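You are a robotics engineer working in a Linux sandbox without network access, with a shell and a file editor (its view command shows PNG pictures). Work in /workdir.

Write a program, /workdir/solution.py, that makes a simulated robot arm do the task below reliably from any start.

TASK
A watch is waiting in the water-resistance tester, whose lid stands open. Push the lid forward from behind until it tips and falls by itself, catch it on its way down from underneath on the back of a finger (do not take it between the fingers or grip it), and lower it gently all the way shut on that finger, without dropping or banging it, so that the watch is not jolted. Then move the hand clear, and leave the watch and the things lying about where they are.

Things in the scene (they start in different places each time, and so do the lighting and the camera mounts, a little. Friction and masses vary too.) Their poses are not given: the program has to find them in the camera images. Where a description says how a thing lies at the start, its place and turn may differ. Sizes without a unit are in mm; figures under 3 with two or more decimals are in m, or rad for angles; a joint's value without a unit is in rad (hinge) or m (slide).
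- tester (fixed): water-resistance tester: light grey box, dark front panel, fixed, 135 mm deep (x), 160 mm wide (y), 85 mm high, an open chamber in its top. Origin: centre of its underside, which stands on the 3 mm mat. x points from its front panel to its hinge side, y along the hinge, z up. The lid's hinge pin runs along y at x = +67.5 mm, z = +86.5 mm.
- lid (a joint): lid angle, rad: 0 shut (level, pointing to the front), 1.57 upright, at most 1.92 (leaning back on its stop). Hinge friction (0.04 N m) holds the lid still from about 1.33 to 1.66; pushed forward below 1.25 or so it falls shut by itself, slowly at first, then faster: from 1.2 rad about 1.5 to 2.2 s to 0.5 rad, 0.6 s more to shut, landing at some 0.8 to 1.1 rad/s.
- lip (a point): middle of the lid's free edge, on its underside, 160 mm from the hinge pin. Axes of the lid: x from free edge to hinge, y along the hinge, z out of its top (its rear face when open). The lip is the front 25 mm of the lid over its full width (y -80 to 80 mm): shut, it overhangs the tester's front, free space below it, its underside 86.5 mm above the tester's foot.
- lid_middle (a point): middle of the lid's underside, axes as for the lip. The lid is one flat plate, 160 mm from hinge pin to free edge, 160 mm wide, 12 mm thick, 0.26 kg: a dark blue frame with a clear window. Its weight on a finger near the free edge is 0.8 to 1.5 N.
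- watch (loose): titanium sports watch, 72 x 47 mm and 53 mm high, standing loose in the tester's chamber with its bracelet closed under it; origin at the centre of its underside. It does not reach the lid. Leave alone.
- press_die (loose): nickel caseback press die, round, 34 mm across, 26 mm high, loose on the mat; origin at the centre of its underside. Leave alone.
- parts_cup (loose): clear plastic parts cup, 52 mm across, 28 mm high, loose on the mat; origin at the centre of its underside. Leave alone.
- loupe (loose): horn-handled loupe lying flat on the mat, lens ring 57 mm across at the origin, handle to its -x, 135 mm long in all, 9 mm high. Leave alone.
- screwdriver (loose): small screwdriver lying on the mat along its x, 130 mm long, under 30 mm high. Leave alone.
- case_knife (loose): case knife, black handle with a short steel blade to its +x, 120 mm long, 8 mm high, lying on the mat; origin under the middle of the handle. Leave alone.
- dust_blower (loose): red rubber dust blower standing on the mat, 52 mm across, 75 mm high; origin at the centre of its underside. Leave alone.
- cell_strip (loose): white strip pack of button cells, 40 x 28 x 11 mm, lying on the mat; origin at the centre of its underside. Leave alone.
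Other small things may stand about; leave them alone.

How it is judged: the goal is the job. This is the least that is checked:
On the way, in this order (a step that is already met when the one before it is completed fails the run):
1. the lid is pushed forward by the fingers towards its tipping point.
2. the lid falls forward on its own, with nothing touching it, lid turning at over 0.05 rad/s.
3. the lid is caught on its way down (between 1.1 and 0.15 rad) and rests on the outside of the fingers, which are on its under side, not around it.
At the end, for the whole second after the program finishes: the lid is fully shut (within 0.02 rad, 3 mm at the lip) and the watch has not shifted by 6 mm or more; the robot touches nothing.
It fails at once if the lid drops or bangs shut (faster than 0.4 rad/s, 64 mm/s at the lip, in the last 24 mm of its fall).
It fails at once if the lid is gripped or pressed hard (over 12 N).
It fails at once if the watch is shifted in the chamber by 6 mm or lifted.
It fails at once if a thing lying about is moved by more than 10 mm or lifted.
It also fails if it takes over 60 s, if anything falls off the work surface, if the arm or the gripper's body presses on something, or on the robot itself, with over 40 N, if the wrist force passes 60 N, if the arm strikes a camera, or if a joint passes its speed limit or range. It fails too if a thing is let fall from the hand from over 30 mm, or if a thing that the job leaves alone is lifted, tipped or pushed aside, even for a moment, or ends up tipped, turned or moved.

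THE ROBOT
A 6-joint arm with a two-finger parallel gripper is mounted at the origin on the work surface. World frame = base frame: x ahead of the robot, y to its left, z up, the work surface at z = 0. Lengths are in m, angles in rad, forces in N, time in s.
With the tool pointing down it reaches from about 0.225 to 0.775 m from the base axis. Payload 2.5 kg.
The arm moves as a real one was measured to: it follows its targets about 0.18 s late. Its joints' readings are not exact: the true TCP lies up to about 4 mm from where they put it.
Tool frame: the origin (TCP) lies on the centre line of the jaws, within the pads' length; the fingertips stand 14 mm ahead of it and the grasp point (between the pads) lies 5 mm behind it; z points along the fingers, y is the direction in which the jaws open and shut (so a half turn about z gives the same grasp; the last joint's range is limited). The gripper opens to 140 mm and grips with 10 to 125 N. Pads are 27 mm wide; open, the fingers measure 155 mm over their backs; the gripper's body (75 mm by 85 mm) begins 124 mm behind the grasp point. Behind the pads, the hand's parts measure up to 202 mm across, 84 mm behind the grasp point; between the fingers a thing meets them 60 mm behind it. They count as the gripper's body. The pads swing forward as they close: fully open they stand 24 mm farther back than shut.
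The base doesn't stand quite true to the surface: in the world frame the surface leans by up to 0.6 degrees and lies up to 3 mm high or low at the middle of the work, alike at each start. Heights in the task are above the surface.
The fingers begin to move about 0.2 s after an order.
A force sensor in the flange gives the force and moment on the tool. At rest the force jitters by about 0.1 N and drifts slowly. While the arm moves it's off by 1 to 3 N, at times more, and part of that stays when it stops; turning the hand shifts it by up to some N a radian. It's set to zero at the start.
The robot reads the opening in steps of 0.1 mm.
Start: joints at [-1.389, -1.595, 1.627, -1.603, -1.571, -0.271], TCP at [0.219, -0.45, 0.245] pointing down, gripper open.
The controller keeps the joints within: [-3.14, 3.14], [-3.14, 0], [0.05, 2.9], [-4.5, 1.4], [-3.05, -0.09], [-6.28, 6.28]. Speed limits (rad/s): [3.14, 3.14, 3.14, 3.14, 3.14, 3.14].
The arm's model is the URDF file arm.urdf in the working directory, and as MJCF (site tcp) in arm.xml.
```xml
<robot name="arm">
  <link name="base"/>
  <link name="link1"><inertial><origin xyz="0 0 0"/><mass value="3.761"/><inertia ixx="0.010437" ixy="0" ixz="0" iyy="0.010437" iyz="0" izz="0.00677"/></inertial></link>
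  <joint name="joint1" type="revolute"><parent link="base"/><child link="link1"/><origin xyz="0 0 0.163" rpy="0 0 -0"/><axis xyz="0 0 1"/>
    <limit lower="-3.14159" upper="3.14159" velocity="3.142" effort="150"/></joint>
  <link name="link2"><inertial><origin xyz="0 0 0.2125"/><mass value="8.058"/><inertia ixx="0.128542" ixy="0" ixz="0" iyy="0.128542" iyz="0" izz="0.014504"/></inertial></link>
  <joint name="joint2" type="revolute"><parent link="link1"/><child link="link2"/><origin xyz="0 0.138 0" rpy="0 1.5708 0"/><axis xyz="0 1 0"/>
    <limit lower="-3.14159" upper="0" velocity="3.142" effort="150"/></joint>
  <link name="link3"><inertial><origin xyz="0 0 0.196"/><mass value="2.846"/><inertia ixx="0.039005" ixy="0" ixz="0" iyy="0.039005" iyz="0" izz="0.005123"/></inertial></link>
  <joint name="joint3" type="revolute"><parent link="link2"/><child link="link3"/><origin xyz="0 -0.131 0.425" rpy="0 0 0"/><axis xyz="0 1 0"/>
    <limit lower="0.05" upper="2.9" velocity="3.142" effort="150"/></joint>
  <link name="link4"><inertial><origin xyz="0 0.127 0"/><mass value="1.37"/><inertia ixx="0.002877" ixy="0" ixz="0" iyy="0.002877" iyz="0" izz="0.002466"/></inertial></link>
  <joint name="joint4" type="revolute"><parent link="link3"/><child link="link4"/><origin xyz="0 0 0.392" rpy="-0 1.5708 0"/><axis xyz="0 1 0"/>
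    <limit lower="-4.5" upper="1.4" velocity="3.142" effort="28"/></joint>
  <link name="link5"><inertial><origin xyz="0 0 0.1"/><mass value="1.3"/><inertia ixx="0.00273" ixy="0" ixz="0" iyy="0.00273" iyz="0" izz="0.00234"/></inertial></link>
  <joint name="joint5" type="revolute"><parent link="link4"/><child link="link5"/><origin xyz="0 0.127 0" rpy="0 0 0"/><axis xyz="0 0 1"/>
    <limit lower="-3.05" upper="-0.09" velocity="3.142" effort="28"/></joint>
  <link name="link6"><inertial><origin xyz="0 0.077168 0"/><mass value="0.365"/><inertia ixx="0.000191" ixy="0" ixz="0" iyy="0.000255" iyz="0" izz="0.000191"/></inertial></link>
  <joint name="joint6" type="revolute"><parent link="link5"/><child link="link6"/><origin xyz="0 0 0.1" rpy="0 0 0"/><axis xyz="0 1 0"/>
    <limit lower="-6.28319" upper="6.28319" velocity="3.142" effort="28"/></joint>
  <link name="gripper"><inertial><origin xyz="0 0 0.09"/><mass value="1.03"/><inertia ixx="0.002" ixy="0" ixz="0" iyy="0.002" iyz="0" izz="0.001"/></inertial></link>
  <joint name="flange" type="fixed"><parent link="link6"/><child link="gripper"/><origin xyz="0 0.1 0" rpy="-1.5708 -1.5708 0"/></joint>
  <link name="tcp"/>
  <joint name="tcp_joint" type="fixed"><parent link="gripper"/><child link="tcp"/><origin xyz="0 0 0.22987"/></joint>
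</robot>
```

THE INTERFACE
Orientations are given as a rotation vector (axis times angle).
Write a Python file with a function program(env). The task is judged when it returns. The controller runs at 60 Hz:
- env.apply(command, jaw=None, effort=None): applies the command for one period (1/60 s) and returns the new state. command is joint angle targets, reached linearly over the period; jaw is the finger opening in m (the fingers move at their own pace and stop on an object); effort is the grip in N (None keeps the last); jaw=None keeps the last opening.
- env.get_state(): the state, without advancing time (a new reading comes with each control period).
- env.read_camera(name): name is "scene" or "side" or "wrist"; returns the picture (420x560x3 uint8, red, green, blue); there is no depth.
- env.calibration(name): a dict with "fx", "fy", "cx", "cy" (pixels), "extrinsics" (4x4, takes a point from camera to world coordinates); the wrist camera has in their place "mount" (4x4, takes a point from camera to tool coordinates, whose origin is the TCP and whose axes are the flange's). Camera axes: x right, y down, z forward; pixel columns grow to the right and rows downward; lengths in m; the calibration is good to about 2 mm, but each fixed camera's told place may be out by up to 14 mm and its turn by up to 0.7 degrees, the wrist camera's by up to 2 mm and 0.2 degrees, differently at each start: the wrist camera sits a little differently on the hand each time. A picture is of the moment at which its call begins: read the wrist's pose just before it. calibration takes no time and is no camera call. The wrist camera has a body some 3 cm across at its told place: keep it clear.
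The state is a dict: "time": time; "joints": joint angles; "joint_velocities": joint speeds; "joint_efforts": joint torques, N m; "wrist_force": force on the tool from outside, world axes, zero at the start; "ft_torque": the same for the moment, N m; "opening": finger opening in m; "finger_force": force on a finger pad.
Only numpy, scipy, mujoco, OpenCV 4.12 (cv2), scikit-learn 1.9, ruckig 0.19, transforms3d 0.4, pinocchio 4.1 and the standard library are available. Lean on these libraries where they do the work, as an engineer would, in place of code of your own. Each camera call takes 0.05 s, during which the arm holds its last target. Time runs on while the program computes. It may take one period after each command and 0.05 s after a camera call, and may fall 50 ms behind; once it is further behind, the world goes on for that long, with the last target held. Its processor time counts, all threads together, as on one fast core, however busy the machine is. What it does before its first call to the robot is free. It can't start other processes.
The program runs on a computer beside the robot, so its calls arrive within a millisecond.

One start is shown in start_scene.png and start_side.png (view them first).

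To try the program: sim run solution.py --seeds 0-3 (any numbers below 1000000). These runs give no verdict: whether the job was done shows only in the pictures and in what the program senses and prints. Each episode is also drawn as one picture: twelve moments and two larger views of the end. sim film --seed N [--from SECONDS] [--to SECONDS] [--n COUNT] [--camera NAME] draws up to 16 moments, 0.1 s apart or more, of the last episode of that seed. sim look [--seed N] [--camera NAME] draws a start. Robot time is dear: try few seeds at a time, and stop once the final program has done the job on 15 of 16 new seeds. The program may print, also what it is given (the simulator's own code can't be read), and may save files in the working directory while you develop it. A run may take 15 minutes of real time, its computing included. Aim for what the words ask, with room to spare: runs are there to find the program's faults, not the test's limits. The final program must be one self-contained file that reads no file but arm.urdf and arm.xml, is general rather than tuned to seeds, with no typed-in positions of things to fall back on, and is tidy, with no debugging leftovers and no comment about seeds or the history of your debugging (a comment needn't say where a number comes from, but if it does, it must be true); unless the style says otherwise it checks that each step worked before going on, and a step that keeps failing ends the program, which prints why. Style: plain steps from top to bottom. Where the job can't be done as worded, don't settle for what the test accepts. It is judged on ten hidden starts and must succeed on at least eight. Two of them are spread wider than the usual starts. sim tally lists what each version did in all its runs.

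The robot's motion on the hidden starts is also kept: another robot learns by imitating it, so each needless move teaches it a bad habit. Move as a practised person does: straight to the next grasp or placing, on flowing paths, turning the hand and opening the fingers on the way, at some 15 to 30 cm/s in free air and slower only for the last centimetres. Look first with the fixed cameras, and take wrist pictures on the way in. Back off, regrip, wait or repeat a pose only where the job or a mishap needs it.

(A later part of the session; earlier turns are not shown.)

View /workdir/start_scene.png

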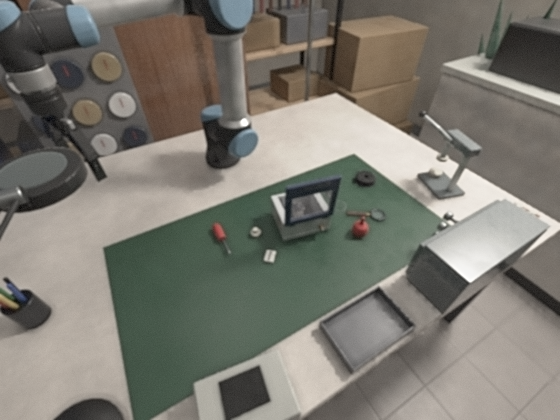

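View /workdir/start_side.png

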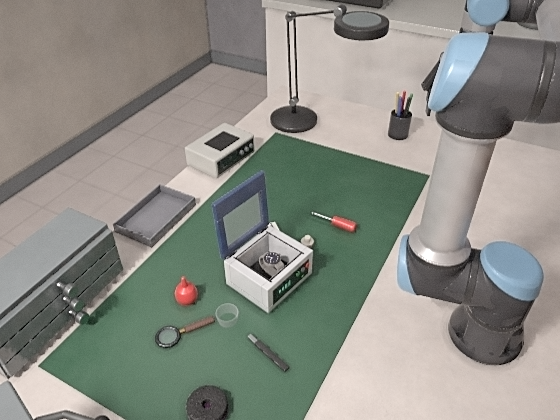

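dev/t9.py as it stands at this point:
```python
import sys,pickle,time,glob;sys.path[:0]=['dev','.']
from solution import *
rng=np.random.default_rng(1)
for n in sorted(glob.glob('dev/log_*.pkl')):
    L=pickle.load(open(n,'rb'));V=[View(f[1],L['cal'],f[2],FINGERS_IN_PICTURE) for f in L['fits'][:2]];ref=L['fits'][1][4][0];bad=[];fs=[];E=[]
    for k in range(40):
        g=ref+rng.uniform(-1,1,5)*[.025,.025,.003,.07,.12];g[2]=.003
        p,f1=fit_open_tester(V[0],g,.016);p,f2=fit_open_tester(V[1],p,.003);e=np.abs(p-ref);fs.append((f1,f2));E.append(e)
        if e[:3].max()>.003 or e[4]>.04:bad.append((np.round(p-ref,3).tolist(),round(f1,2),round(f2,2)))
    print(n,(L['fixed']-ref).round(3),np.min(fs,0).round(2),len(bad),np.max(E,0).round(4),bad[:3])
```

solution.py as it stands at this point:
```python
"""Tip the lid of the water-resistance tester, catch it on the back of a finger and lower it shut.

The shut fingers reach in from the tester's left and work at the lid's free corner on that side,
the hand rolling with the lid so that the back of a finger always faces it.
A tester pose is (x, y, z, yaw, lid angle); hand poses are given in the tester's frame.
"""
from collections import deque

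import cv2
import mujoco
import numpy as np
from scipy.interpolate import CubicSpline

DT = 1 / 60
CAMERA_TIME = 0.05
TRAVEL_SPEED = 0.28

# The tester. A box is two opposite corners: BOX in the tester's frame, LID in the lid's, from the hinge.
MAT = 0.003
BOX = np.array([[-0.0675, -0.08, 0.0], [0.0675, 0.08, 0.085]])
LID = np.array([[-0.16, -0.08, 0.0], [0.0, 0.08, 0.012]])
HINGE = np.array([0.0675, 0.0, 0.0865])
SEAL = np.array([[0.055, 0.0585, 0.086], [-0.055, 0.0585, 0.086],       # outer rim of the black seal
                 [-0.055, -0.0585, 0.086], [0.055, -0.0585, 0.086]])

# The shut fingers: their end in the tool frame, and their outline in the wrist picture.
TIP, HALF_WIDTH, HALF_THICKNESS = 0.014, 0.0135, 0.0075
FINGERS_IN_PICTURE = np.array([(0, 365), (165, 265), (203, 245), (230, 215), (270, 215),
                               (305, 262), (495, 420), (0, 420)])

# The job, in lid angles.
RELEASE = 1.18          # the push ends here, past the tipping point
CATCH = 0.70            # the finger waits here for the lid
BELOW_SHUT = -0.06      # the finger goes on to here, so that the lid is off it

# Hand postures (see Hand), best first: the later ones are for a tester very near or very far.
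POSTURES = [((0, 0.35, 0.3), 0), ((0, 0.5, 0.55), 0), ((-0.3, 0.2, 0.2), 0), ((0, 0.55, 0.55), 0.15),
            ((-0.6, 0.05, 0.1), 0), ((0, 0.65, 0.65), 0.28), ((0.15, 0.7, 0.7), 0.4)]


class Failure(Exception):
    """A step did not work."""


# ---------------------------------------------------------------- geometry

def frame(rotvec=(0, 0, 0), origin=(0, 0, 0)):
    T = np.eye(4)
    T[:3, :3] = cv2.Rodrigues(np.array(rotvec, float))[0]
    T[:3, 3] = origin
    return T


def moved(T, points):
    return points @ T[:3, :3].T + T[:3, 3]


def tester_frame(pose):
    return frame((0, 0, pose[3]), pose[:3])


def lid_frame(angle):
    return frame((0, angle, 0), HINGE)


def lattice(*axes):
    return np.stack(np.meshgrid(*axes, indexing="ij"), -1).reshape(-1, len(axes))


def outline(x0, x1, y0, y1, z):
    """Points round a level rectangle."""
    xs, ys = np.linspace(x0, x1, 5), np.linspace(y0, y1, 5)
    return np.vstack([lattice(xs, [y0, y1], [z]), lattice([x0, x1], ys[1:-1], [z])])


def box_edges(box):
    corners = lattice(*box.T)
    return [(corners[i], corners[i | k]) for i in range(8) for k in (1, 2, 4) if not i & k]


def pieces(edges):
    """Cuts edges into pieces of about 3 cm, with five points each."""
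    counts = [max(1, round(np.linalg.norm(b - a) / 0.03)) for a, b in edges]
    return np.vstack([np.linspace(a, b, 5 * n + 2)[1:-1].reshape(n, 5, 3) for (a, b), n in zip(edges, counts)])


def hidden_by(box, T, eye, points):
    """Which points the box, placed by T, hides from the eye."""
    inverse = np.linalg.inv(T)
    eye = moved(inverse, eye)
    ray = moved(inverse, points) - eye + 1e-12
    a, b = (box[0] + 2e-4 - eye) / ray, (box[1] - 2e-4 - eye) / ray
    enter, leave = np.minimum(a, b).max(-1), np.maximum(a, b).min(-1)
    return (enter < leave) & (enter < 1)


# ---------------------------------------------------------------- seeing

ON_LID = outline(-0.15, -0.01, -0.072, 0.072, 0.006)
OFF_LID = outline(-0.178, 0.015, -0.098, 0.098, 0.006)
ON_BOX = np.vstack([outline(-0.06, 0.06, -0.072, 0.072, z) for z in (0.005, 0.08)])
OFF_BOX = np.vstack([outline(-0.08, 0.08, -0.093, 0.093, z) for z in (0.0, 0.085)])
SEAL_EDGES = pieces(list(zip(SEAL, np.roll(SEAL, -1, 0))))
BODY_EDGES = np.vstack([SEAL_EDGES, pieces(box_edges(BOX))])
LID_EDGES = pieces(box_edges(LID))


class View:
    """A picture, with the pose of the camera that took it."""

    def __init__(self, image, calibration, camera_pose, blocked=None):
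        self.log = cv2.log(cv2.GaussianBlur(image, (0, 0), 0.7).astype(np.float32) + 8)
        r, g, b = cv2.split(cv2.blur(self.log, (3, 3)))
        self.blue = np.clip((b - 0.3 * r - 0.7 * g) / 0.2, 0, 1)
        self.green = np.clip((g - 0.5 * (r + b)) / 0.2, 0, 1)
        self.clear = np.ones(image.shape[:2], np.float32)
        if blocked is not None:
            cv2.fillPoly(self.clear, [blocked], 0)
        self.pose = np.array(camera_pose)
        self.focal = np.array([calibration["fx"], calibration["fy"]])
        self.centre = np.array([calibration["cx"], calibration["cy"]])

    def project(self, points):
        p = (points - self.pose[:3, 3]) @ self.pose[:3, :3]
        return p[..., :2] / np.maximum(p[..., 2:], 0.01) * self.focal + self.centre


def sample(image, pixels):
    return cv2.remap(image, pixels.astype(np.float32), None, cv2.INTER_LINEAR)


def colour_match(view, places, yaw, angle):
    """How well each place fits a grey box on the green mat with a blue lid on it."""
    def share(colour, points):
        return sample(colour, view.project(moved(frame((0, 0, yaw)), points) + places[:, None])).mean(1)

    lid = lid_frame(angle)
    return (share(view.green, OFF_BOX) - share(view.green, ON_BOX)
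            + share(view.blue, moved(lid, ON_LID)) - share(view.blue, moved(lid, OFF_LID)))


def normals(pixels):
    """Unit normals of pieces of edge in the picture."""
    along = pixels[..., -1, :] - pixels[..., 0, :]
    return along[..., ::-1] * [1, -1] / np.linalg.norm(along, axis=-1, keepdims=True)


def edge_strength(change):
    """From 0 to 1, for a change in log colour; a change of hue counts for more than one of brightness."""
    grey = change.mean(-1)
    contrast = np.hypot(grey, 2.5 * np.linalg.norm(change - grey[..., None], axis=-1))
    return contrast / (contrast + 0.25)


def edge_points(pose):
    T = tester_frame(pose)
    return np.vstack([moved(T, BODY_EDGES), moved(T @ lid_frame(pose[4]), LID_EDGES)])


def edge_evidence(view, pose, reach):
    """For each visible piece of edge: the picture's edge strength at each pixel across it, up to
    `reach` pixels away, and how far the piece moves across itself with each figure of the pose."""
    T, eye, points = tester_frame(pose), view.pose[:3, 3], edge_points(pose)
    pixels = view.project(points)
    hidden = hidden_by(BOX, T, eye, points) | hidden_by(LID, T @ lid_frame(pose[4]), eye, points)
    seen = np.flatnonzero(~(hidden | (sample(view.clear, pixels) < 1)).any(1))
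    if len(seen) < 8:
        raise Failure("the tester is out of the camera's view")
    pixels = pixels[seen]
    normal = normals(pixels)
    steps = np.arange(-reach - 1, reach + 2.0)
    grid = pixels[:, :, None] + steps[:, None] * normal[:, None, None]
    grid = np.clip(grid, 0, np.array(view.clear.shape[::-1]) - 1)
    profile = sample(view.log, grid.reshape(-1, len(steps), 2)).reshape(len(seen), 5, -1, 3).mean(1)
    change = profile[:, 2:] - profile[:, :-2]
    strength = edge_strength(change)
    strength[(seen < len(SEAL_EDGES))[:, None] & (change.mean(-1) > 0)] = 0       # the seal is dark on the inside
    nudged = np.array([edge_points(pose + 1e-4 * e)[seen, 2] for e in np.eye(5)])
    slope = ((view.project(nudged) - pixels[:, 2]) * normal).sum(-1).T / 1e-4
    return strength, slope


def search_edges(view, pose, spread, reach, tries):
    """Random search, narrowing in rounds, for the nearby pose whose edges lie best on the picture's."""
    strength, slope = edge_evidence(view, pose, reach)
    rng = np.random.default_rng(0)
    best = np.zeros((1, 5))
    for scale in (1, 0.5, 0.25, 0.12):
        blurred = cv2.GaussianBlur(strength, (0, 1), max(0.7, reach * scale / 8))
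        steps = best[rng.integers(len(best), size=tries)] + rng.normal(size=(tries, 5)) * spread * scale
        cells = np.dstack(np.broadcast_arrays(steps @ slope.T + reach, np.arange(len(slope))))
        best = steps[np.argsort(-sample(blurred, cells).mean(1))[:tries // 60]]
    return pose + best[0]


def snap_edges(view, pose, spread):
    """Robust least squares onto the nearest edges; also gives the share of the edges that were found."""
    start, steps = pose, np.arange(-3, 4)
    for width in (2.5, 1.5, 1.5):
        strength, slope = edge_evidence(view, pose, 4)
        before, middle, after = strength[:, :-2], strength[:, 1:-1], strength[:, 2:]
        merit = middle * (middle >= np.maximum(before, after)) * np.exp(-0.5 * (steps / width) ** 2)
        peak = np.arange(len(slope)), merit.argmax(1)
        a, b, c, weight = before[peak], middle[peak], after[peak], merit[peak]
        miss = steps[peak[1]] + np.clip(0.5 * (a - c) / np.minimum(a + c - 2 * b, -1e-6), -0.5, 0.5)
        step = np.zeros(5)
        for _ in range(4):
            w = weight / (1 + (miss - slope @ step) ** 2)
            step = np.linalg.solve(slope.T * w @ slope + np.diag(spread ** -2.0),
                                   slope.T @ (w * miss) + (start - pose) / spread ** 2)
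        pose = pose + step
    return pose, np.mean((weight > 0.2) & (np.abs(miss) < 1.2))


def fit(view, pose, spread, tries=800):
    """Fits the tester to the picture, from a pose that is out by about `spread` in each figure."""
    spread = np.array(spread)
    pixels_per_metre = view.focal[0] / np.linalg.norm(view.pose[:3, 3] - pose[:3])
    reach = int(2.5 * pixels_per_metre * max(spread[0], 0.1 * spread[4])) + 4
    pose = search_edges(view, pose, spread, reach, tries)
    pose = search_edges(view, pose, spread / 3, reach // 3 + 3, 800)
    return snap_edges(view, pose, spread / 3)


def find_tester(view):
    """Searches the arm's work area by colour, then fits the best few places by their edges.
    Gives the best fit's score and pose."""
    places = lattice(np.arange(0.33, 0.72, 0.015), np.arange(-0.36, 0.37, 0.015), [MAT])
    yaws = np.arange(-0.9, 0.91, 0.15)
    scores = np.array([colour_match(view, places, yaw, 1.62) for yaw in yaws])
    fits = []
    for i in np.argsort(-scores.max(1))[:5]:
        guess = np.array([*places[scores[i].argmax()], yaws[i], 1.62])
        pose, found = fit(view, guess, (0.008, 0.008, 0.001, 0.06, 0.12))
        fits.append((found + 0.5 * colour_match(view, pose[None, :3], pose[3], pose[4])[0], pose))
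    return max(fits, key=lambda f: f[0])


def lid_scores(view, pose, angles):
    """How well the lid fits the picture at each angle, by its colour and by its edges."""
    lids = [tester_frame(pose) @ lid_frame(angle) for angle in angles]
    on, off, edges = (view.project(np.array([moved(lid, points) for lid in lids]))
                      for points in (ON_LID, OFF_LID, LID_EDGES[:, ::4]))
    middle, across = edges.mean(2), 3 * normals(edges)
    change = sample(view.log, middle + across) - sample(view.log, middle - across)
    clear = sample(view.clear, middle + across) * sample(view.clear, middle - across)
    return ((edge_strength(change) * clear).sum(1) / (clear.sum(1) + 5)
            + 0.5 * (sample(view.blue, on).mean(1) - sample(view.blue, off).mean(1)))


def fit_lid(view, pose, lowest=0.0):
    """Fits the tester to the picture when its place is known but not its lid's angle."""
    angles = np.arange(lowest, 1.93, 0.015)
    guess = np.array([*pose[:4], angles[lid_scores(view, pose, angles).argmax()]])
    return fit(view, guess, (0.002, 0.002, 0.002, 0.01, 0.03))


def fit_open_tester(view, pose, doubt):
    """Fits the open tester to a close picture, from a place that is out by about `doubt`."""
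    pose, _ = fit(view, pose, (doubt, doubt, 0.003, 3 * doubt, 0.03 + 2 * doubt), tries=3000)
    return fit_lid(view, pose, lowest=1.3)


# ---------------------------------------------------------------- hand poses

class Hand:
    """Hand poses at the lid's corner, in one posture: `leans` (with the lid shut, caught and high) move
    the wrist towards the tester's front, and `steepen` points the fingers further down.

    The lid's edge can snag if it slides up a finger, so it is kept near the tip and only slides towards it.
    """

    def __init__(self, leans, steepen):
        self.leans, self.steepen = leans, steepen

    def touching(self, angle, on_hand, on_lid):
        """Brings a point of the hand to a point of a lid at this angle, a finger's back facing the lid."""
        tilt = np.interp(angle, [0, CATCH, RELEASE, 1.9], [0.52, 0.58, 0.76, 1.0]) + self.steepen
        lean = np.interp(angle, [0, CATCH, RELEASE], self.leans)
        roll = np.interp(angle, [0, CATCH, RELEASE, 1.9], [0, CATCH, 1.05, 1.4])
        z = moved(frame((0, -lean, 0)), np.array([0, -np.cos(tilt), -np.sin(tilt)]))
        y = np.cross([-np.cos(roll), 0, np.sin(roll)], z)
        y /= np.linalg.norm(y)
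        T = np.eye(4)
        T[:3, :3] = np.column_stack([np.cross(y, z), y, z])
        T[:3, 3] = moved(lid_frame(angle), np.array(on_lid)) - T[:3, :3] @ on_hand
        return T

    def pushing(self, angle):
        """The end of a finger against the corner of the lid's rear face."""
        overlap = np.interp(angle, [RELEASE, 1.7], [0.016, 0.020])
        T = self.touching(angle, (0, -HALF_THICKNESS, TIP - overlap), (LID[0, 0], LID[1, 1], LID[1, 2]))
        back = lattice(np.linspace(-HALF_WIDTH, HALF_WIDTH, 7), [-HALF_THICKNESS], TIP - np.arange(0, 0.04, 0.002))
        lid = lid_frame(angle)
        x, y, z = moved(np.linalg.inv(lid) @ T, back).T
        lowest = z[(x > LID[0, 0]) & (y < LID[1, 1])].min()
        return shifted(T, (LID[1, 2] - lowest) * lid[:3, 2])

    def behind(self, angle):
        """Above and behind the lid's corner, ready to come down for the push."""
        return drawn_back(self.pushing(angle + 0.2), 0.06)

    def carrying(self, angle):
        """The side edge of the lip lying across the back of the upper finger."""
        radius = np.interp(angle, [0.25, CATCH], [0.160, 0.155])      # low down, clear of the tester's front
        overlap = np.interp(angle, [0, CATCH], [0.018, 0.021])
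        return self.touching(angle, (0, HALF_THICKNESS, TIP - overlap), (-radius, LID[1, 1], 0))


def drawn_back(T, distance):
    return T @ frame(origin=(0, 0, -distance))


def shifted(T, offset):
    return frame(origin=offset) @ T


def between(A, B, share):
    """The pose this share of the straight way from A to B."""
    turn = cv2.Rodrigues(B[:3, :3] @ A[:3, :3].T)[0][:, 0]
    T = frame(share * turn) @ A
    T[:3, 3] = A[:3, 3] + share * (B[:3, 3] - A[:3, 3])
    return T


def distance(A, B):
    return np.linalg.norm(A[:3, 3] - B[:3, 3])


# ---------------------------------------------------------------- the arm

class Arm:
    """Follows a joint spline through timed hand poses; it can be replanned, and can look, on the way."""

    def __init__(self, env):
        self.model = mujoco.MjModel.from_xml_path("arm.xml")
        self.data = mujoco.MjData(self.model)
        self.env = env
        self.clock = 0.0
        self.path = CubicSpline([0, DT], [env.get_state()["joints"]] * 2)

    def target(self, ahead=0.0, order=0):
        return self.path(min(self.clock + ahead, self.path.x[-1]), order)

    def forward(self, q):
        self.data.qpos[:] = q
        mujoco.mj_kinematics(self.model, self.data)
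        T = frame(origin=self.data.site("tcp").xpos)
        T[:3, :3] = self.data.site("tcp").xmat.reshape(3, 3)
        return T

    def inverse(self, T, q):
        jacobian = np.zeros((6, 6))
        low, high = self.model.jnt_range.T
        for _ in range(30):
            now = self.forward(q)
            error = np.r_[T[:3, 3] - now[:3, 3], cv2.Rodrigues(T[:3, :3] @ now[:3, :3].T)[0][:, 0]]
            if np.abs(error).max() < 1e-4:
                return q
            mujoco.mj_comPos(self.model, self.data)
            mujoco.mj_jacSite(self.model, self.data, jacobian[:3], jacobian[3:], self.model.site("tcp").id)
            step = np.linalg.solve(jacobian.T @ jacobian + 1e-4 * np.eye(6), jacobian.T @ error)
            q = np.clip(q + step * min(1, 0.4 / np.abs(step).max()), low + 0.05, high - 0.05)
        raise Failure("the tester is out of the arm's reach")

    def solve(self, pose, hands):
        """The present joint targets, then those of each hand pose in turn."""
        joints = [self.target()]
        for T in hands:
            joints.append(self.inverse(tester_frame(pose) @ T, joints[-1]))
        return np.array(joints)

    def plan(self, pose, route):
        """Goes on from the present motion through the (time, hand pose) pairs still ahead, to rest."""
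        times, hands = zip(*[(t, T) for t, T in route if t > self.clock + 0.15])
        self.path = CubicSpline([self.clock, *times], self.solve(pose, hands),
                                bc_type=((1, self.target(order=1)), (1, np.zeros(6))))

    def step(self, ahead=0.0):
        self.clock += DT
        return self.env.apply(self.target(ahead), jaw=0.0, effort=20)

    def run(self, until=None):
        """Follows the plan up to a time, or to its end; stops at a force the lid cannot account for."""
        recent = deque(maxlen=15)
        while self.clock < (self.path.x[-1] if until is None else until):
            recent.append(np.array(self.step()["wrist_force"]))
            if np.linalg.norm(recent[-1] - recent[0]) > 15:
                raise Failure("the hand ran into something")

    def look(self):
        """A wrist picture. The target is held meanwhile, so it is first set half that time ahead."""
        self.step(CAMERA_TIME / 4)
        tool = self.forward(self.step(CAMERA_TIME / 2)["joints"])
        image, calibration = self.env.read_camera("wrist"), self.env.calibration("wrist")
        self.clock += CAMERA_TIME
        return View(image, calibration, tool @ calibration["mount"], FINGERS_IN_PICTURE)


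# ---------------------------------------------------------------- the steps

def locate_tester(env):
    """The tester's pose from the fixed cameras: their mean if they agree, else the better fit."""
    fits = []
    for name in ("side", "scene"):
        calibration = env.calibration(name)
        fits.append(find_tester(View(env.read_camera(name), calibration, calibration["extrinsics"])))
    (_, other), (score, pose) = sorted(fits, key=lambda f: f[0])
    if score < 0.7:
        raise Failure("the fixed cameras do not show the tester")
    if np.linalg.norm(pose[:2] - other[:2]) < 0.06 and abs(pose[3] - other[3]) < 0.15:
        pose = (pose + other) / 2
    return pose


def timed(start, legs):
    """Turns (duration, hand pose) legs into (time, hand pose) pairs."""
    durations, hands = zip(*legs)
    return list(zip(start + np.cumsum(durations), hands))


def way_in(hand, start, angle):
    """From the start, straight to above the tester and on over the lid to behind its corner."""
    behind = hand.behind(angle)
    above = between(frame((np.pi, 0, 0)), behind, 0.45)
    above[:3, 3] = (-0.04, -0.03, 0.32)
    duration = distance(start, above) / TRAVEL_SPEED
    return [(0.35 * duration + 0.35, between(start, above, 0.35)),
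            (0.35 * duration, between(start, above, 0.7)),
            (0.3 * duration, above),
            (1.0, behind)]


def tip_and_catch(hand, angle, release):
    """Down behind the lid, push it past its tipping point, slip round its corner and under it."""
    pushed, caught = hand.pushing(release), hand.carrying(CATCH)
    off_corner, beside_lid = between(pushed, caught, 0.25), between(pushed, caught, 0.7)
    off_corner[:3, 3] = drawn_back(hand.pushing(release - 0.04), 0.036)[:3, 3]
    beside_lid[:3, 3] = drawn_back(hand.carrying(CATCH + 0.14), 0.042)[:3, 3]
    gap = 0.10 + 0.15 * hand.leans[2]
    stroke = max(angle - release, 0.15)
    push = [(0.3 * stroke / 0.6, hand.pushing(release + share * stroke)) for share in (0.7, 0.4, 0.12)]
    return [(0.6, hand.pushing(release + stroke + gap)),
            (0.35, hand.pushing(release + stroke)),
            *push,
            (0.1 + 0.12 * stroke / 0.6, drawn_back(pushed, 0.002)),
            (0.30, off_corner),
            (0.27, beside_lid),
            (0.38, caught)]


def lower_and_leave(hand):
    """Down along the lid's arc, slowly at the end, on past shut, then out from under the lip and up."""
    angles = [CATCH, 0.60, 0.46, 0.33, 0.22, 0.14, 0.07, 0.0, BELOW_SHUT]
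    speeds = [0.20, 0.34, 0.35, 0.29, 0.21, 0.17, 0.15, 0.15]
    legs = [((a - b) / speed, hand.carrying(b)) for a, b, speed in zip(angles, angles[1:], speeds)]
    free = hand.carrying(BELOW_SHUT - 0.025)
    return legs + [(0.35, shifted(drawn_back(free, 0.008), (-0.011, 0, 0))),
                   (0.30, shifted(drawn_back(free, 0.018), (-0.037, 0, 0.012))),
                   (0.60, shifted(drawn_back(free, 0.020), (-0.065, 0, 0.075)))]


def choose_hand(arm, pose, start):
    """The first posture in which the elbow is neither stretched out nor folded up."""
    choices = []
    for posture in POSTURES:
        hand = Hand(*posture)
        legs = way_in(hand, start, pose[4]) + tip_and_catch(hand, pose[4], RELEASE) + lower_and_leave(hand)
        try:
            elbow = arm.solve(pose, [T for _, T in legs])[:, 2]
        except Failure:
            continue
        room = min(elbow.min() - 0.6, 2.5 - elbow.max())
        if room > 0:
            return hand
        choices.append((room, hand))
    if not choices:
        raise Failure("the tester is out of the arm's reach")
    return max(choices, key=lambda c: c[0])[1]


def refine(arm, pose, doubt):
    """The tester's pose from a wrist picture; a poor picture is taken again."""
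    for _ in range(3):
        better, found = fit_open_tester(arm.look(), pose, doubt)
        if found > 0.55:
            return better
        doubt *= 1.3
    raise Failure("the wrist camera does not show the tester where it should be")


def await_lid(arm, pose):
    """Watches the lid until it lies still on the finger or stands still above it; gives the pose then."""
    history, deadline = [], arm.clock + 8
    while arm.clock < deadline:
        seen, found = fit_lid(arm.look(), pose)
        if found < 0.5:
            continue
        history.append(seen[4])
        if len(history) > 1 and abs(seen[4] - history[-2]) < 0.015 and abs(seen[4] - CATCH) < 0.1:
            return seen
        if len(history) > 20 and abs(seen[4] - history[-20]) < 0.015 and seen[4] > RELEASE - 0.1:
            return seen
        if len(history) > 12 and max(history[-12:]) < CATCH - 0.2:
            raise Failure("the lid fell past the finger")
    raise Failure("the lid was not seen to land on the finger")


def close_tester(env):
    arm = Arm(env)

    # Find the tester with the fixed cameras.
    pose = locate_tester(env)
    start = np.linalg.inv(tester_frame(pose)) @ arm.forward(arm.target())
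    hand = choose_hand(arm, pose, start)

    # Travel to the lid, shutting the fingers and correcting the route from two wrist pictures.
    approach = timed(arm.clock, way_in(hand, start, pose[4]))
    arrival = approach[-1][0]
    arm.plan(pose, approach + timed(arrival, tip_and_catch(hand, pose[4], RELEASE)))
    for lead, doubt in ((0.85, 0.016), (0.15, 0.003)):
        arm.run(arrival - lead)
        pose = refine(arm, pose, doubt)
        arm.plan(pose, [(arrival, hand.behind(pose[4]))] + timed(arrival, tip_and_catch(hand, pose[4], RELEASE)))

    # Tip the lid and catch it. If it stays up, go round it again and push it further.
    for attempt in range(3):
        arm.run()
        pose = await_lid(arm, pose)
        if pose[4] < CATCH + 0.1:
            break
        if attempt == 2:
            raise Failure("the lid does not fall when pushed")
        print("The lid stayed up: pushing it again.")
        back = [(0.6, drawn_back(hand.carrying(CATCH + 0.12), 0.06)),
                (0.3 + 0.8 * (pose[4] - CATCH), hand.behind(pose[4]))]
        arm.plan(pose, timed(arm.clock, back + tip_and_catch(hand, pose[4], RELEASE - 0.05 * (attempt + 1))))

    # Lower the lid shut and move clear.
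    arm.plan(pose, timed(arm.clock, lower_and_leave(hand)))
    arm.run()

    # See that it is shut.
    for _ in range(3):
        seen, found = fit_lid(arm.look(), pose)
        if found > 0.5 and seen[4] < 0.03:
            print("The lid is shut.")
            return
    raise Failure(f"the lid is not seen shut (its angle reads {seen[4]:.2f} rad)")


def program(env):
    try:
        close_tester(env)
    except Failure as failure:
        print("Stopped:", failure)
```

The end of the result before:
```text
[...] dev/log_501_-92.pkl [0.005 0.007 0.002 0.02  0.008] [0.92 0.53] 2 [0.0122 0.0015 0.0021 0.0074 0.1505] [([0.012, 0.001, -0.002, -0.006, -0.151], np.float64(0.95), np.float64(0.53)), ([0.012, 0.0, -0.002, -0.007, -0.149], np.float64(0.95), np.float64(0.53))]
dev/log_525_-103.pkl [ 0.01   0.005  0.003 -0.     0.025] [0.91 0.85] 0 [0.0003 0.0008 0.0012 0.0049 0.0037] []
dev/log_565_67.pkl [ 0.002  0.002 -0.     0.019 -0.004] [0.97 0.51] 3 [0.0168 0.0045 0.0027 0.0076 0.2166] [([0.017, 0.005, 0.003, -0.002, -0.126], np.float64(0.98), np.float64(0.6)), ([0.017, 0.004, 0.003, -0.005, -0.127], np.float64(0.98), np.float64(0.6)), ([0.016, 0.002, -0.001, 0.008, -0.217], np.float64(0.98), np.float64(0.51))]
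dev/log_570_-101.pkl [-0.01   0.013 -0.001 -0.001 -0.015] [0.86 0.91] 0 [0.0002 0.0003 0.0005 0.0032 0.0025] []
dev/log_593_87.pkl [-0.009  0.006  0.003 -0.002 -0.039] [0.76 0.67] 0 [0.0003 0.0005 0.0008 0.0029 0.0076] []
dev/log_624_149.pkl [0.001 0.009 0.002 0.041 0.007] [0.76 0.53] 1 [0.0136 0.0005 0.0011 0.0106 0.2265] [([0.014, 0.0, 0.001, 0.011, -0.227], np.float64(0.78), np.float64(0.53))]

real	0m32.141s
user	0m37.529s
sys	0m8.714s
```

```bash
cd /workdir; python3 - <<'E'
s=open('solution.py').read()
def rep(a,b):
    global s
    assert s.count(a)==1,a
    s=s.replace(a,b)
a=s.index('def fit_lid');b=s.index('# ---------------------------------------------------------------- hand poses')
s=s[:a]+'''def fit_lid(view, pose):
    """Fits the tester to a wrist picture when its place is known but not its lid's angle."""
    angles = np.arange(0, 1.93, 0.015)
    guess = np.array([*pose[:4], angles[lid_scores(view, pose, angles).argmax()]])
    return fit(view, guess, (0.002, 0.002, 0.002, 0.01, 0.03))


def fit_afresh(view, pose):
    """Fits the tester to a wrist picture when its place is known only from the fixed cameras."""
    pose, _ = fit(view, pose, (0.016, 0.016, 0.003, 0.05, 0.06), tries=3000)
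    return fit_lid(view, pose)


'''+s[b:]
a=s.index('def refine');b=s.index('def await_lid')
s=s[:a]+'''def refine(arm, pose, fitter):
    """The open tester's pose from a wrist picture; a poor picture is taken again."""
    for _ in range(3):
        better, found = fitter(arm.look(), pose)
        if found > 0.55 and abs(better[4] - pose[4]) < 0.2:
            return better
    raise Failure("the wrist camera does not show the tester where it should be")


'''+s[b:]
rep('lead, doubt in ((0.85, 0.016), (0.15, 0.003))','lead, fitter in ((0.85, fit_afresh), (0.15, fit_lid))')
rep('refine(arm, pose, doubt)','refine(arm, pose, fitter)')
open('solution.py','w').write(s)
s=open('dev/t9.py').read()
s=s.replace('fit_open_tester(V[0],g,.016)','fit_afresh(V[0],g)').replace('fit_open_tester(V[1],p,.003)','fit_lid(V[1],p)').replace('range(40)','range(80)')
s+='''    t=time.time();v=View(L['fits'][0][1],L['cal'],L['fits'][0][2],FINGERS_IN_PICTURE);fit_afresh(v,g);A=np.arange(0,1.93,.015)
    print('   ',round(time.time()-t,3),[round(float(s.max()-s[abs(A-ref[4])>.12].max()),2) for s in (lid_scores(v,ref,A) for v in V)])
'''
open('dev/t9.py','w').write(s)
E
time OMP_NUM_THREADS=1 python3 dev/t9.py
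```

```text
dev/log_469_-110.pkl [ 0.     0.004  0.005  0.012 -0.017] [0.57 0.51] 1 [0.0004 0.0215 0.0012 0.0042 0.0286] [([-0.0, -0.022, 0.001, 0.004, -0.029], np.float64(0.57), np.float64(0.51))]
    0.073 [0.25, 0.16]
dev/log_501_-92.pkl [0.005 0.007 0.002 0.02  0.008] [0.9  0.49] 5 [0.0122 0.0016 0.0045 0.01   0.6821] [([0.012, 0.001, -0.002, 0.007, -0.666], np.float64(0.95), np.float64(0.51)), ([0.011, -0.0, -0.004, 0.005, -0.67], np.float64(0.9), np.float64(0.5)), ([0.012, 0.0, -0.004, 0.003, -0.682], np.float64(0.95), np.float64(0.49))]
    0.063 [0.08, 0.14]
dev/log_525_-103.pkl [ 0.01   0.005  0.003 -0.     0.025] [0.9  0.85] 0 [0.0003 0.0009 0.0013 0.005  0.0048] []
    0.064 [0.15, 0.19]
dev/log_565_67.pkl [ 0.002  0.002 -0.     0.019 -0.004] [0.52 0.33] 6 [0.015  0.0038 0.0091 0.0236 0.64  ] [([0.014, -0.003, -0.007, -0.009, -0.64], np.float64(0.52), np.float64(0.5)), ([0.014, -0.003, -0.009, 0.018, -0.628], np.float64(0.52), np.float64(0.38)), ([0.014, -0.003, -0.007, -0.003, -0.495], np.float64(0.52), np.float64(0.52))]
    0.063 [0.19, 0.0]
dev/log_570_-101.pkl [-0.01   0.013 -0.001 -0.001 -0.015] [0.86 0.91] 0 [0.0003 0.0004 0.0008 0.003  0.0024] []
    0.06 [0.18, 0.11]
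dev/log_593_87.pkl [-0.009  0.006  0.003 -0.002 -0.039] [0.77 0.65] 0 [0.0002 0.0005 0.0009 0.0032 0.0065] []
    0.06 [0.31, 0.16]
dev/log_624_149.pkl [0.001 0.009 0.002 0.041 0.007] [0.74 0.74] 0 [0.0006 0.0006 0.001  0.0087 0.0135] []
    0.061 [0.22, 0.13]

real	0m55.858s
user	1m1.633s
sys	0m8.696s
```

```bash
cd /workdir; python3 - <<'E'
s=open('solution.py').read()
def rep(a,b):
    global s
    assert s.count(a)==1,a
    s=s.replace(a,b)
a=s.index('def fit_lid');b=s.index('# ---------------------------------------------------------------- hand poses')
s=s[:a]+'''def fit_closely(view, pose):
    """Fits the tester to a wrist picture when its pose is already known to a few millimetres."""
    return fit(view, pose, (0.002, 0.002, 0.002, 0.01, 0.03))


def fit_lid(view, pose, lowest=0.0):
    """The same when its place is known but not its lid's angle."""
    angles = np.arange(lowest, 1.93, 0.015)
    return fit_closely(view, np.array([*pose[:4], angles[lid_scores(view, pose, angles).argmax()]]))


'''+s[b:]
a=s.index('def refine');b=s.index('def await_lid')
s=s[:a]+'''def sight_tester(arm, pose):
    """The open tester's pose from a wrist picture; a poor picture is taken again."""
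    fits = []
    while len(fits) < 3 and not any(found > 0.7 for _, found in fits):
        view = arm.look()
        rough, _ = fit(view, pose, (0.016, 0.016, 0.003, 0.05, 0.06), tries=3000)
        fits.append(fit_lid(view, rough, lowest=1.3))
    pose, found = max(fits, key=lambda f: f[1])
    if found < 0.55:
        raise Failure("the wrist camera does not show the tester where it should be")
    return pose


'''+s[b:]
a=s.index('    # Travel to the lid');b=s.index('    # Tip the lid and catch')
s=s[:a]+'''    # Travel to the lid, shutting the fingers; a wrist picture over the tester corrects the route.
    approach = timed(arm.clock, way_in(hand, start, pose[4]))
    arrival = approach[-1][0]
    arm.plan(pose, approach + timed(arrival, tip_and_catch(hand, pose[4], RELEASE)))
    arm.run(arrival - 0.85)
    pose = sight_tester(arm, pose)
    arm.plan(pose, [(arrival, hand.behind(pose[4]))] + timed(arrival, tip_and_catch(hand, pose[4], RELEASE)))

    # A second picture, on coming down behind the lid, trims it.
    arm.run(arrival - 0.15)
    seen, found = fit_closely(arm.look(), pose)
    if found > 0.6:
        pose = seen
        arm.plan(pose, timed(arrival, tip_and_catch(hand, pose[4], RELEASE)))

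'''+s[b:]
open('solution.py','w').write(s)
s=open('dev/t9.py').read()
s=s.replace('fit_afresh(V[0],g)','fit_lid(V[0],fit(V[0],g,(0.016, 0.016, 0.003, 0.05, 0.06), tries=3000)[0],1.3)').replace('fit_lid(V[1],p)','fit_closely(V[1],p)')
s=s[:s.index('    t=time.time();v=View')]
open('dev/t9.py','w').write(s)
E
OMP_NUM_THREADS=1 python3 dev/t9.py; sed -n '/^# -* hand poses/,$p' solution.py
```

```text
dev/log_469_-110.pkl [ 0.     0.004  0.005  0.012 -0.017] [0.57 0.53] 1 [0.0018 0.0227 0.0015 0.0042 0.0208] [([-0.002, -0.023, -0.002, 0.004, -0.021], np.float64(0.57), np.float64(0.53))]
dev/log_501_-92.pkl [0.005 0.007 0.002 0.02  0.008] [0.9  0.51] 5 [0.0123 0.0018 0.0025 0.0136 0.1123] [([0.012, 0.002, -0.001, -0.001, -0.107], np.float64(0.95), np.float64(0.51)), ([0.012, 0.001, -0.001, -0.014, -0.112], np.float64(0.9), np.float64(0.56)), ([0.012, 0.002, -0.001, -0.002, -0.106], np.float64(0.95), np.float64(0.51))]
dev/log_525_-103.pkl [ 0.01   0.005  0.003 -0.     0.025] [0.9  0.86] 0 [0.0003 0.0005 0.0007 0.0026 0.0049] []
dev/log_565_67.pkl [ 0.002  0.002 -0.     0.019 -0.004] [0.97 0.54] 6 [0.0167 0.0043 0.0025 0.0058 0.1255] [([0.014, 0.004, 0.002, 0.006, -0.096], np.float64(0.98), np.float64(0.55)), ([0.017, 0.004, 0.001, -0.003, -0.123], np.float64(0.98), np.float64(0.62)), ([0.017, 0.004, 0.002, -0.004, -0.126], np.float64(0.98), np.float64(0.62))]
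dev/log_570_-101.pkl [-0.01   0.013 -0.001 -0.001 -0.015] [0.88 0.91] 0 [0.0003 0.0004 0.0007 0.0031 0.0021] []
dev/log_593_87.pkl [-0.009  0.006  0.003 -0.002 -0.039] [0.77 0.65] 0 [0.0002 0.0006 0.001  0.0033 0.0056] []
dev/log_624_149.pkl [0.001 0.009 0.002 0.041 0.007] [0.74 0.74] 0 [0.0005 0.0007 0.0011 0.0099 0.014 ] []
# ---------------------------------------------------------------- hand poses

class Hand:
    """Hand poses at the lid's corner, in one posture: `leans` (with the lid shut, caught and high) move
    the wrist towards the tester's front, and `steepen` points the fingers further down.

    The lid's edge can snag if it slides up a finger, so it is kept near the tip and only slides towards it.
    """

    def __init__(self, leans, steepen):
        self.leans, self.steepen = leans, steepen

    def touching(self, angle, on_hand, on_lid):
        """Brings a point of the hand to a point of a lid at this angle, a finger's back facing the lid."""
        tilt = np.interp(angle, [0, CATCH, RELEASE, 1.9], [0.52, 0.58, 0.76, 1.0]) + self.steepen
        lean = np.interp(angle, [0, CATCH, RELEASE], self.leans)
        roll = np.interp(angle, [0, CATCH, RELEASE, 1.9], [0, CATCH, 1.05, 1.4])
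        z = moved(frame((0, -lean, 0)), np.array([0, -np.cos(tilt), -np.sin(tilt)]))
        y = np.cross([-np.cos(roll), 0, np.sin(roll)], z)
        y /= np.linalg.norm(y)
        T = np.eye(4)
        T[:3, :3] = np.column_stack([np.cross(y, z), y, z])
        T[:3, 3] = moved(lid_frame(angle), np.array(on_lid)) - T[:3, :3] @ on_hand
        return T

    def pushing(self, angle):
        """The end of a finger against the corner of the lid's rear face."""
        overlap = np.interp(angle, [RELEASE, 1.7], [0.016, 0.020])
        T = self.touching(angle, (0, -HALF_THICKNESS, TIP - overlap), (LID[0, 0], LID[1, 1], LID[1, 2]))
        back = lattice(np.linspace(-HALF_WIDTH, HALF_WIDTH, 7), [-HALF_THICKNESS], TIP - np.arange(0, 0.04, 0.002))
        lid = lid_frame(angle)
        x, y, z = moved(np.linalg.inv(lid) @ T, back).T
        lowest = z[(x > LID[0, 0]) & (y < LID[1, 1])].min()
        return shifted(T, (LID[1, 2] - lowest) * lid[:3, 2])

    def behind(self, angle):
        """Above and behind the lid's corner, ready to come down for the push."""
        return drawn_back(self.pushing(angle + 0.2), 0.06)

    def carrying(self, angle):
        """The side edge of the lip lying across the back of the upper finger."""
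        radius = np.interp(angle, [0.25, CATCH], [0.160, 0.155])      # low down, clear of the tester's front
        overlap = np.interp(angle, [0, CATCH], [0.018, 0.021])
        return self.touching(angle, (0, HALF_THICKNESS, TIP - overlap), (-radius, LID[1, 1], 0))


def drawn_back(T, distance):
    return T @ frame(origin=(0, 0, -distance))


def shifted(T, offset):
    return frame(origin=offset) @ T


def between(A, B, share):
    """The pose this share of the straight way from A to B."""
    turn = cv2.Rodrigues(B[:3, :3] @ A[:3, :3].T)[0][:, 0]
    T = frame(share * turn) @ A
    T[:3, 3] = A[:3, 3] + share * (B[:3, 3] - A[:3, 3])
    return T


def distance(A, B):
    return np.linalg.norm(A[:3, 3] - B[:3, 3])


# ---------------------------------------------------------------- the arm

class Arm:
    """Follows a joint spline through timed hand poses; it can be replanned, and can look, on the way."""

    def __init__(self, env):
        self.model = mujoco.MjModel.from_xml_path("arm.xml")
        self.data = mujoco.MjData(self.model)
        self.env = env
        self.clock = 0.0
        self.path = CubicSpline([0, DT], [env.get_state()["joints"]] * 2)

    def target(self, ahead=0.0, order=0):
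        return self.path(min(self.clock + ahead, self.path.x[-1]), order)

    def forward(self, q):
        self.data.qpos[:] = q
        mujoco.mj_kinematics(self.model, self.data)
        T = frame(origin=self.data.site("tcp").xpos)
        T[:3, :3] = self.data.site("tcp").xmat.reshape(3, 3)
        return T

    def inverse(self, T, q):
        jacobian = np.zeros((6, 6))
        low, high = self.model.jnt_range.T
        for _ in range(30):
            now = self.forward(q)
            error = np.r_[T[:3, 3] - now[:3, 3], cv2.Rodrigues(T[:3, :3] @ now[:3, :3].T)[0][:, 0]]
            if np.abs(error).max() < 1e-4:
                return q
            mujoco.mj_comPos(self.model, self.data)
            mujoco.mj_jacSite(self.model, self.data, jacobian[:3], jacobian[3:], self.model.site("tcp").id)
            step = np.linalg.solve(jacobian.T @ jacobian + 1e-4 * np.eye(6), jacobian.T @ error)
            q = np.clip(q + step * min(1, 0.4 / np.abs(step).max()), low + 0.05, high - 0.05)
        raise Failure("the tester is out of the arm's reach")

    def solve(self, pose, hands):
        """The present joint targets, then those of each hand pose in turn."""
        joints = [self.target()]
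        for T in hands:
            joints.append(self.inverse(tester_frame(pose) @ T, joints[-1]))
        return np.array(joints)

    def plan(self, pose, route):
        """Goes on from the present motion through the (time, hand pose) pairs still ahead, to rest."""
        times, hands = zip(*[(t, T) for t, T in route if t > self.clock + 0.15])
        self.path = CubicSpline([self.clock, *times], self.solve(pose, hands),
                                bc_type=((1, self.target(order=1)), (1, np.zeros(6))))

    def step(self, ahead=0.0):
        self.clock += DT
        return self.env.apply(self.target(ahead), jaw=0.0, effort=20)

    def run(self, until=None):
        """Follows the plan up to a time, or to its end; stops at a force the lid cannot account for."""
        recent = deque(maxlen=15)
        while self.clock < (self.path.x[-1] if until is None else until):
            recent.append(np.array(self.step()["wrist_force"]))
            if np.linalg.norm(recent[-1] - recent[0]) > 15:
                raise Failure("the hand ran into something")

    def look(self):
        """A wrist picture. The target is held meanwhile, so it is first set half that time ahead."""
        self.step(CAMERA_TIME / 4)
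        tool = self.forward(self.step(CAMERA_TIME / 2)["joints"])
        image, calibration = self.env.read_camera("wrist"), self.env.calibration("wrist")
        self.clock += CAMERA_TIME
        return View(image, calibration, tool @ calibration["mount"], FINGERS_IN_PICTURE)


# ---------------------------------------------------------------- the steps

def locate_tester(env):
    """The tester's pose from the fixed cameras: their mean if they agree, else the better fit."""
    fits = []
    for name in ("side", "scene"):
        calibration = env.calibration(name)
        fits.append(find_tester(View(env.read_camera(name), calibration, calibration["extrinsics"])))
    (_, other), (score, pose) = sorted(fits, key=lambda f: f[0])
    if score < 0.7:
        raise Failure("the fixed cameras do not show the tester")
    if np.linalg.norm(pose[:2] - other[:2]) < 0.06 and abs(pose[3] - other[3]) < 0.15:
        pose = (pose + other) / 2
    return pose


def timed(start, legs):
    """Turns (duration, hand pose) legs into (time, hand pose) pairs."""
    durations, hands = zip(*legs)
    return list(zip(start + np.cumsum(durations), hands))


def way_in(hand, start, angle):
    """From the start, straight to above the tester and on over the lid to behind its corner."""
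    behind = hand.behind(angle)
    above = between(frame((np.pi, 0, 0)), behind, 0.45)
    above[:3, 3] = (-0.04, -0.03, 0.32)
    duration = distance(start, above) / TRAVEL_SPEED
    return [(0.35 * duration + 0.35, between(start, above, 0.35)),
            (0.35 * duration, between(start, above, 0.7)),
            (0.3 * duration, above),
            (1.0, behind)]


def tip_and_catch(hand, angle, release):
    """Down behind the lid, push it past its tipping point, slip round its corner and under it."""
    pushed, caught = hand.pushing(release), hand.carrying(CATCH)
    off_corner, beside_lid = between(pushed, caught, 0.25), between(pushed, caught, 0.7)
    off_corner[:3, 3] = drawn_back(hand.pushing(release - 0.04), 0.036)[:3, 3]
    beside_lid[:3, 3] = drawn_back(hand.carrying(CATCH + 0.14), 0.042)[:3, 3]
    gap = 0.10 + 0.15 * hand.leans[2]
    stroke = max(angle - release, 0.15)
    push = [(0.3 * stroke / 0.6, hand.pushing(release + share * stroke)) for share in (0.7, 0.4, 0.12)]
    return [(0.6, hand.pushing(release + stroke + gap)),
            (0.35, hand.pushing(release + stroke)),
            *push,
            (0.1 + 0.12 * stroke / 0.6, drawn_back(pushed, 0.002)),
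            (0.30, off_corner),
            (0.27, beside_lid),
            (0.38, caught)]


def lower_and_leave(hand):
    """Down along the lid's arc, slowly at the end, on past shut, then out from under the lip and up."""
    angles = [CATCH, 0.60, 0.46, 0.33, 0.22, 0.14, 0.07, 0.0, BELOW_SHUT]
    speeds = [0.20, 0.34, 0.35, 0.29, 0.21, 0.17, 0.15, 0.15]
    legs = [((a - b) / speed, hand.carrying(b)) for a, b, speed in zip(angles, angles[1:], speeds)]
    free = hand.carrying(BELOW_SHUT - 0.025)
    return legs + [(0.35, shifted(drawn_back(free, 0.008), (-0.011, 0, 0))),
                   (0.30, shifted(drawn_back(free, 0.018), (-0.037, 0, 0.012))),
                   (0.60, shifted(drawn_back(free, 0.020), (-0.065, 0, 0.075)))]


def choose_hand(arm, pose, start):
    """The first posture in which the elbow is neither stretched out nor folded up."""
    choices = []
    for posture in POSTURES:
        hand = Hand(*posture)
        legs = way_in(hand, start, pose[4]) + tip_and_catch(hand, pose[4], RELEASE) + lower_and_leave(hand)
        try:
            elbow = arm.solve(pose, [T for _, T in legs])[:, 2]
        except Failure:
            continue
        room = min(elbow.min() - 0.6, 2.5 - elbow.max())
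        if room > 0:
            return hand
        choices.append((room, hand))
    if not choices:
        raise Failure("the tester is out of the arm's reach")
    return max(choices, key=lambda c: c[0])[1]


def sight_tester(arm, pose):
    """The open tester's pose from a wrist picture; a poor picture is taken again."""
    fits = []
    while len(fits) < 3 and not any(found > 0.7 for _, found in fits):
        view = arm.look()
        rough, _ = fit(view, pose, (0.016, 0.016, 0.003, 0.05, 0.06), tries=3000)
        fits.append(fit_lid(view, rough, lowest=1.3))
    pose, found = max(fits, key=lambda f: f[1])
    if found < 0.55:
        raise Failure("the wrist camera does not show the tester where it should be")
    return pose


def await_lid(arm, pose):
    """Watches the lid until it lies still on the finger or stands still above it; gives the pose then."""
    history, deadline = [], arm.clock + 8
    while arm.clock < deadline:
        seen, found = fit_lid(arm.look(), pose)
        if found < 0.5:
            continue
        history.append(seen[4])
        if len(history) > 1 and abs(seen[4] - history[-2]) < 0.015 and abs(seen[4] - CATCH) < 0.1:
            return seen
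        if len(history) > 20 and abs(seen[4] - history[-20]) < 0.015 and seen[4] > RELEASE - 0.1:
            return seen
        if len(history) > 12 and max(history[-12:]) < CATCH - 0.2:
            raise Failure("the lid fell past the finger")
    raise Failure("the lid was not seen to land on the finger")


def close_tester(env):
    arm = Arm(env)

    # Find the tester with the fixed cameras.
    pose = locate_tester(env)
    start = np.linalg.inv(tester_frame(pose)) @ arm.forward(arm.target())
    hand = choose_hand(arm, pose, start)

    # Travel to the lid, shutting the fingers; a wrist picture over the tester corrects the route.
    approach = timed(arm.clock, way_in(hand, start, pose[4]))
    arrival = approach[-1][0]
    arm.plan(pose, approach + timed(arrival, tip_and_catch(hand, pose[4], RELEASE)))
    arm.run(arrival - 0.85)
    pose = sight_tester(arm, pose)
    arm.plan(pose, [(arrival, hand.behind(pose[4]))] + timed(arrival, tip_and_catch(hand, pose[4], RELEASE)))

    # A second picture, on coming down behind the lid, trims it.
    arm.run(arrival - 0.15)
    seen, found = fit_closely(arm.look(), pose)
    if found > 0.6:
        pose = seen
        arm.plan(pose, timed(arrival, tip_and_catch(hand, pose[4], RELEASE)))

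    # Tip the lid and catch it. If it stays up, go round it again and push it further.
    for attempt in range(3):
        arm.run()
        pose = await_lid(arm, pose)
        if pose[4] < CATCH + 0.1:
            break
        if attempt == 2:
            raise Failure("the lid does not fall when pushed")
        print("The lid stayed up: pushing it again.")
        back = [(0.6, drawn_back(hand.carrying(CATCH + 0.12), 0.06)),
                (0.3 + 0.8 * (pose[4] - CATCH), hand.behind(pose[4]))]
        arm.plan(pose, timed(arm.clock, back + tip_and_catch(hand, pose[4], RELEASE - 0.05 * (attempt + 1))))

    # Lower the lid shut and move clear.
    arm.plan(pose, timed(arm.clock, lower_and_leave(hand)))
    arm.run()

    # See that it is shut.
    for _ in range(3):
        seen, found = fit_lid(arm.look(), pose)
        if found > 0.5 and seen[4] < 0.03:
            print("The lid is shut.")
            return
    raise Failure(f"the lid is not seen shut (its angle reads {seen[4]:.2f} rad)")


def program(env):
    try:
        close_tester(env)
    except Failure as failure:
        print("Stopped:", failure)
```

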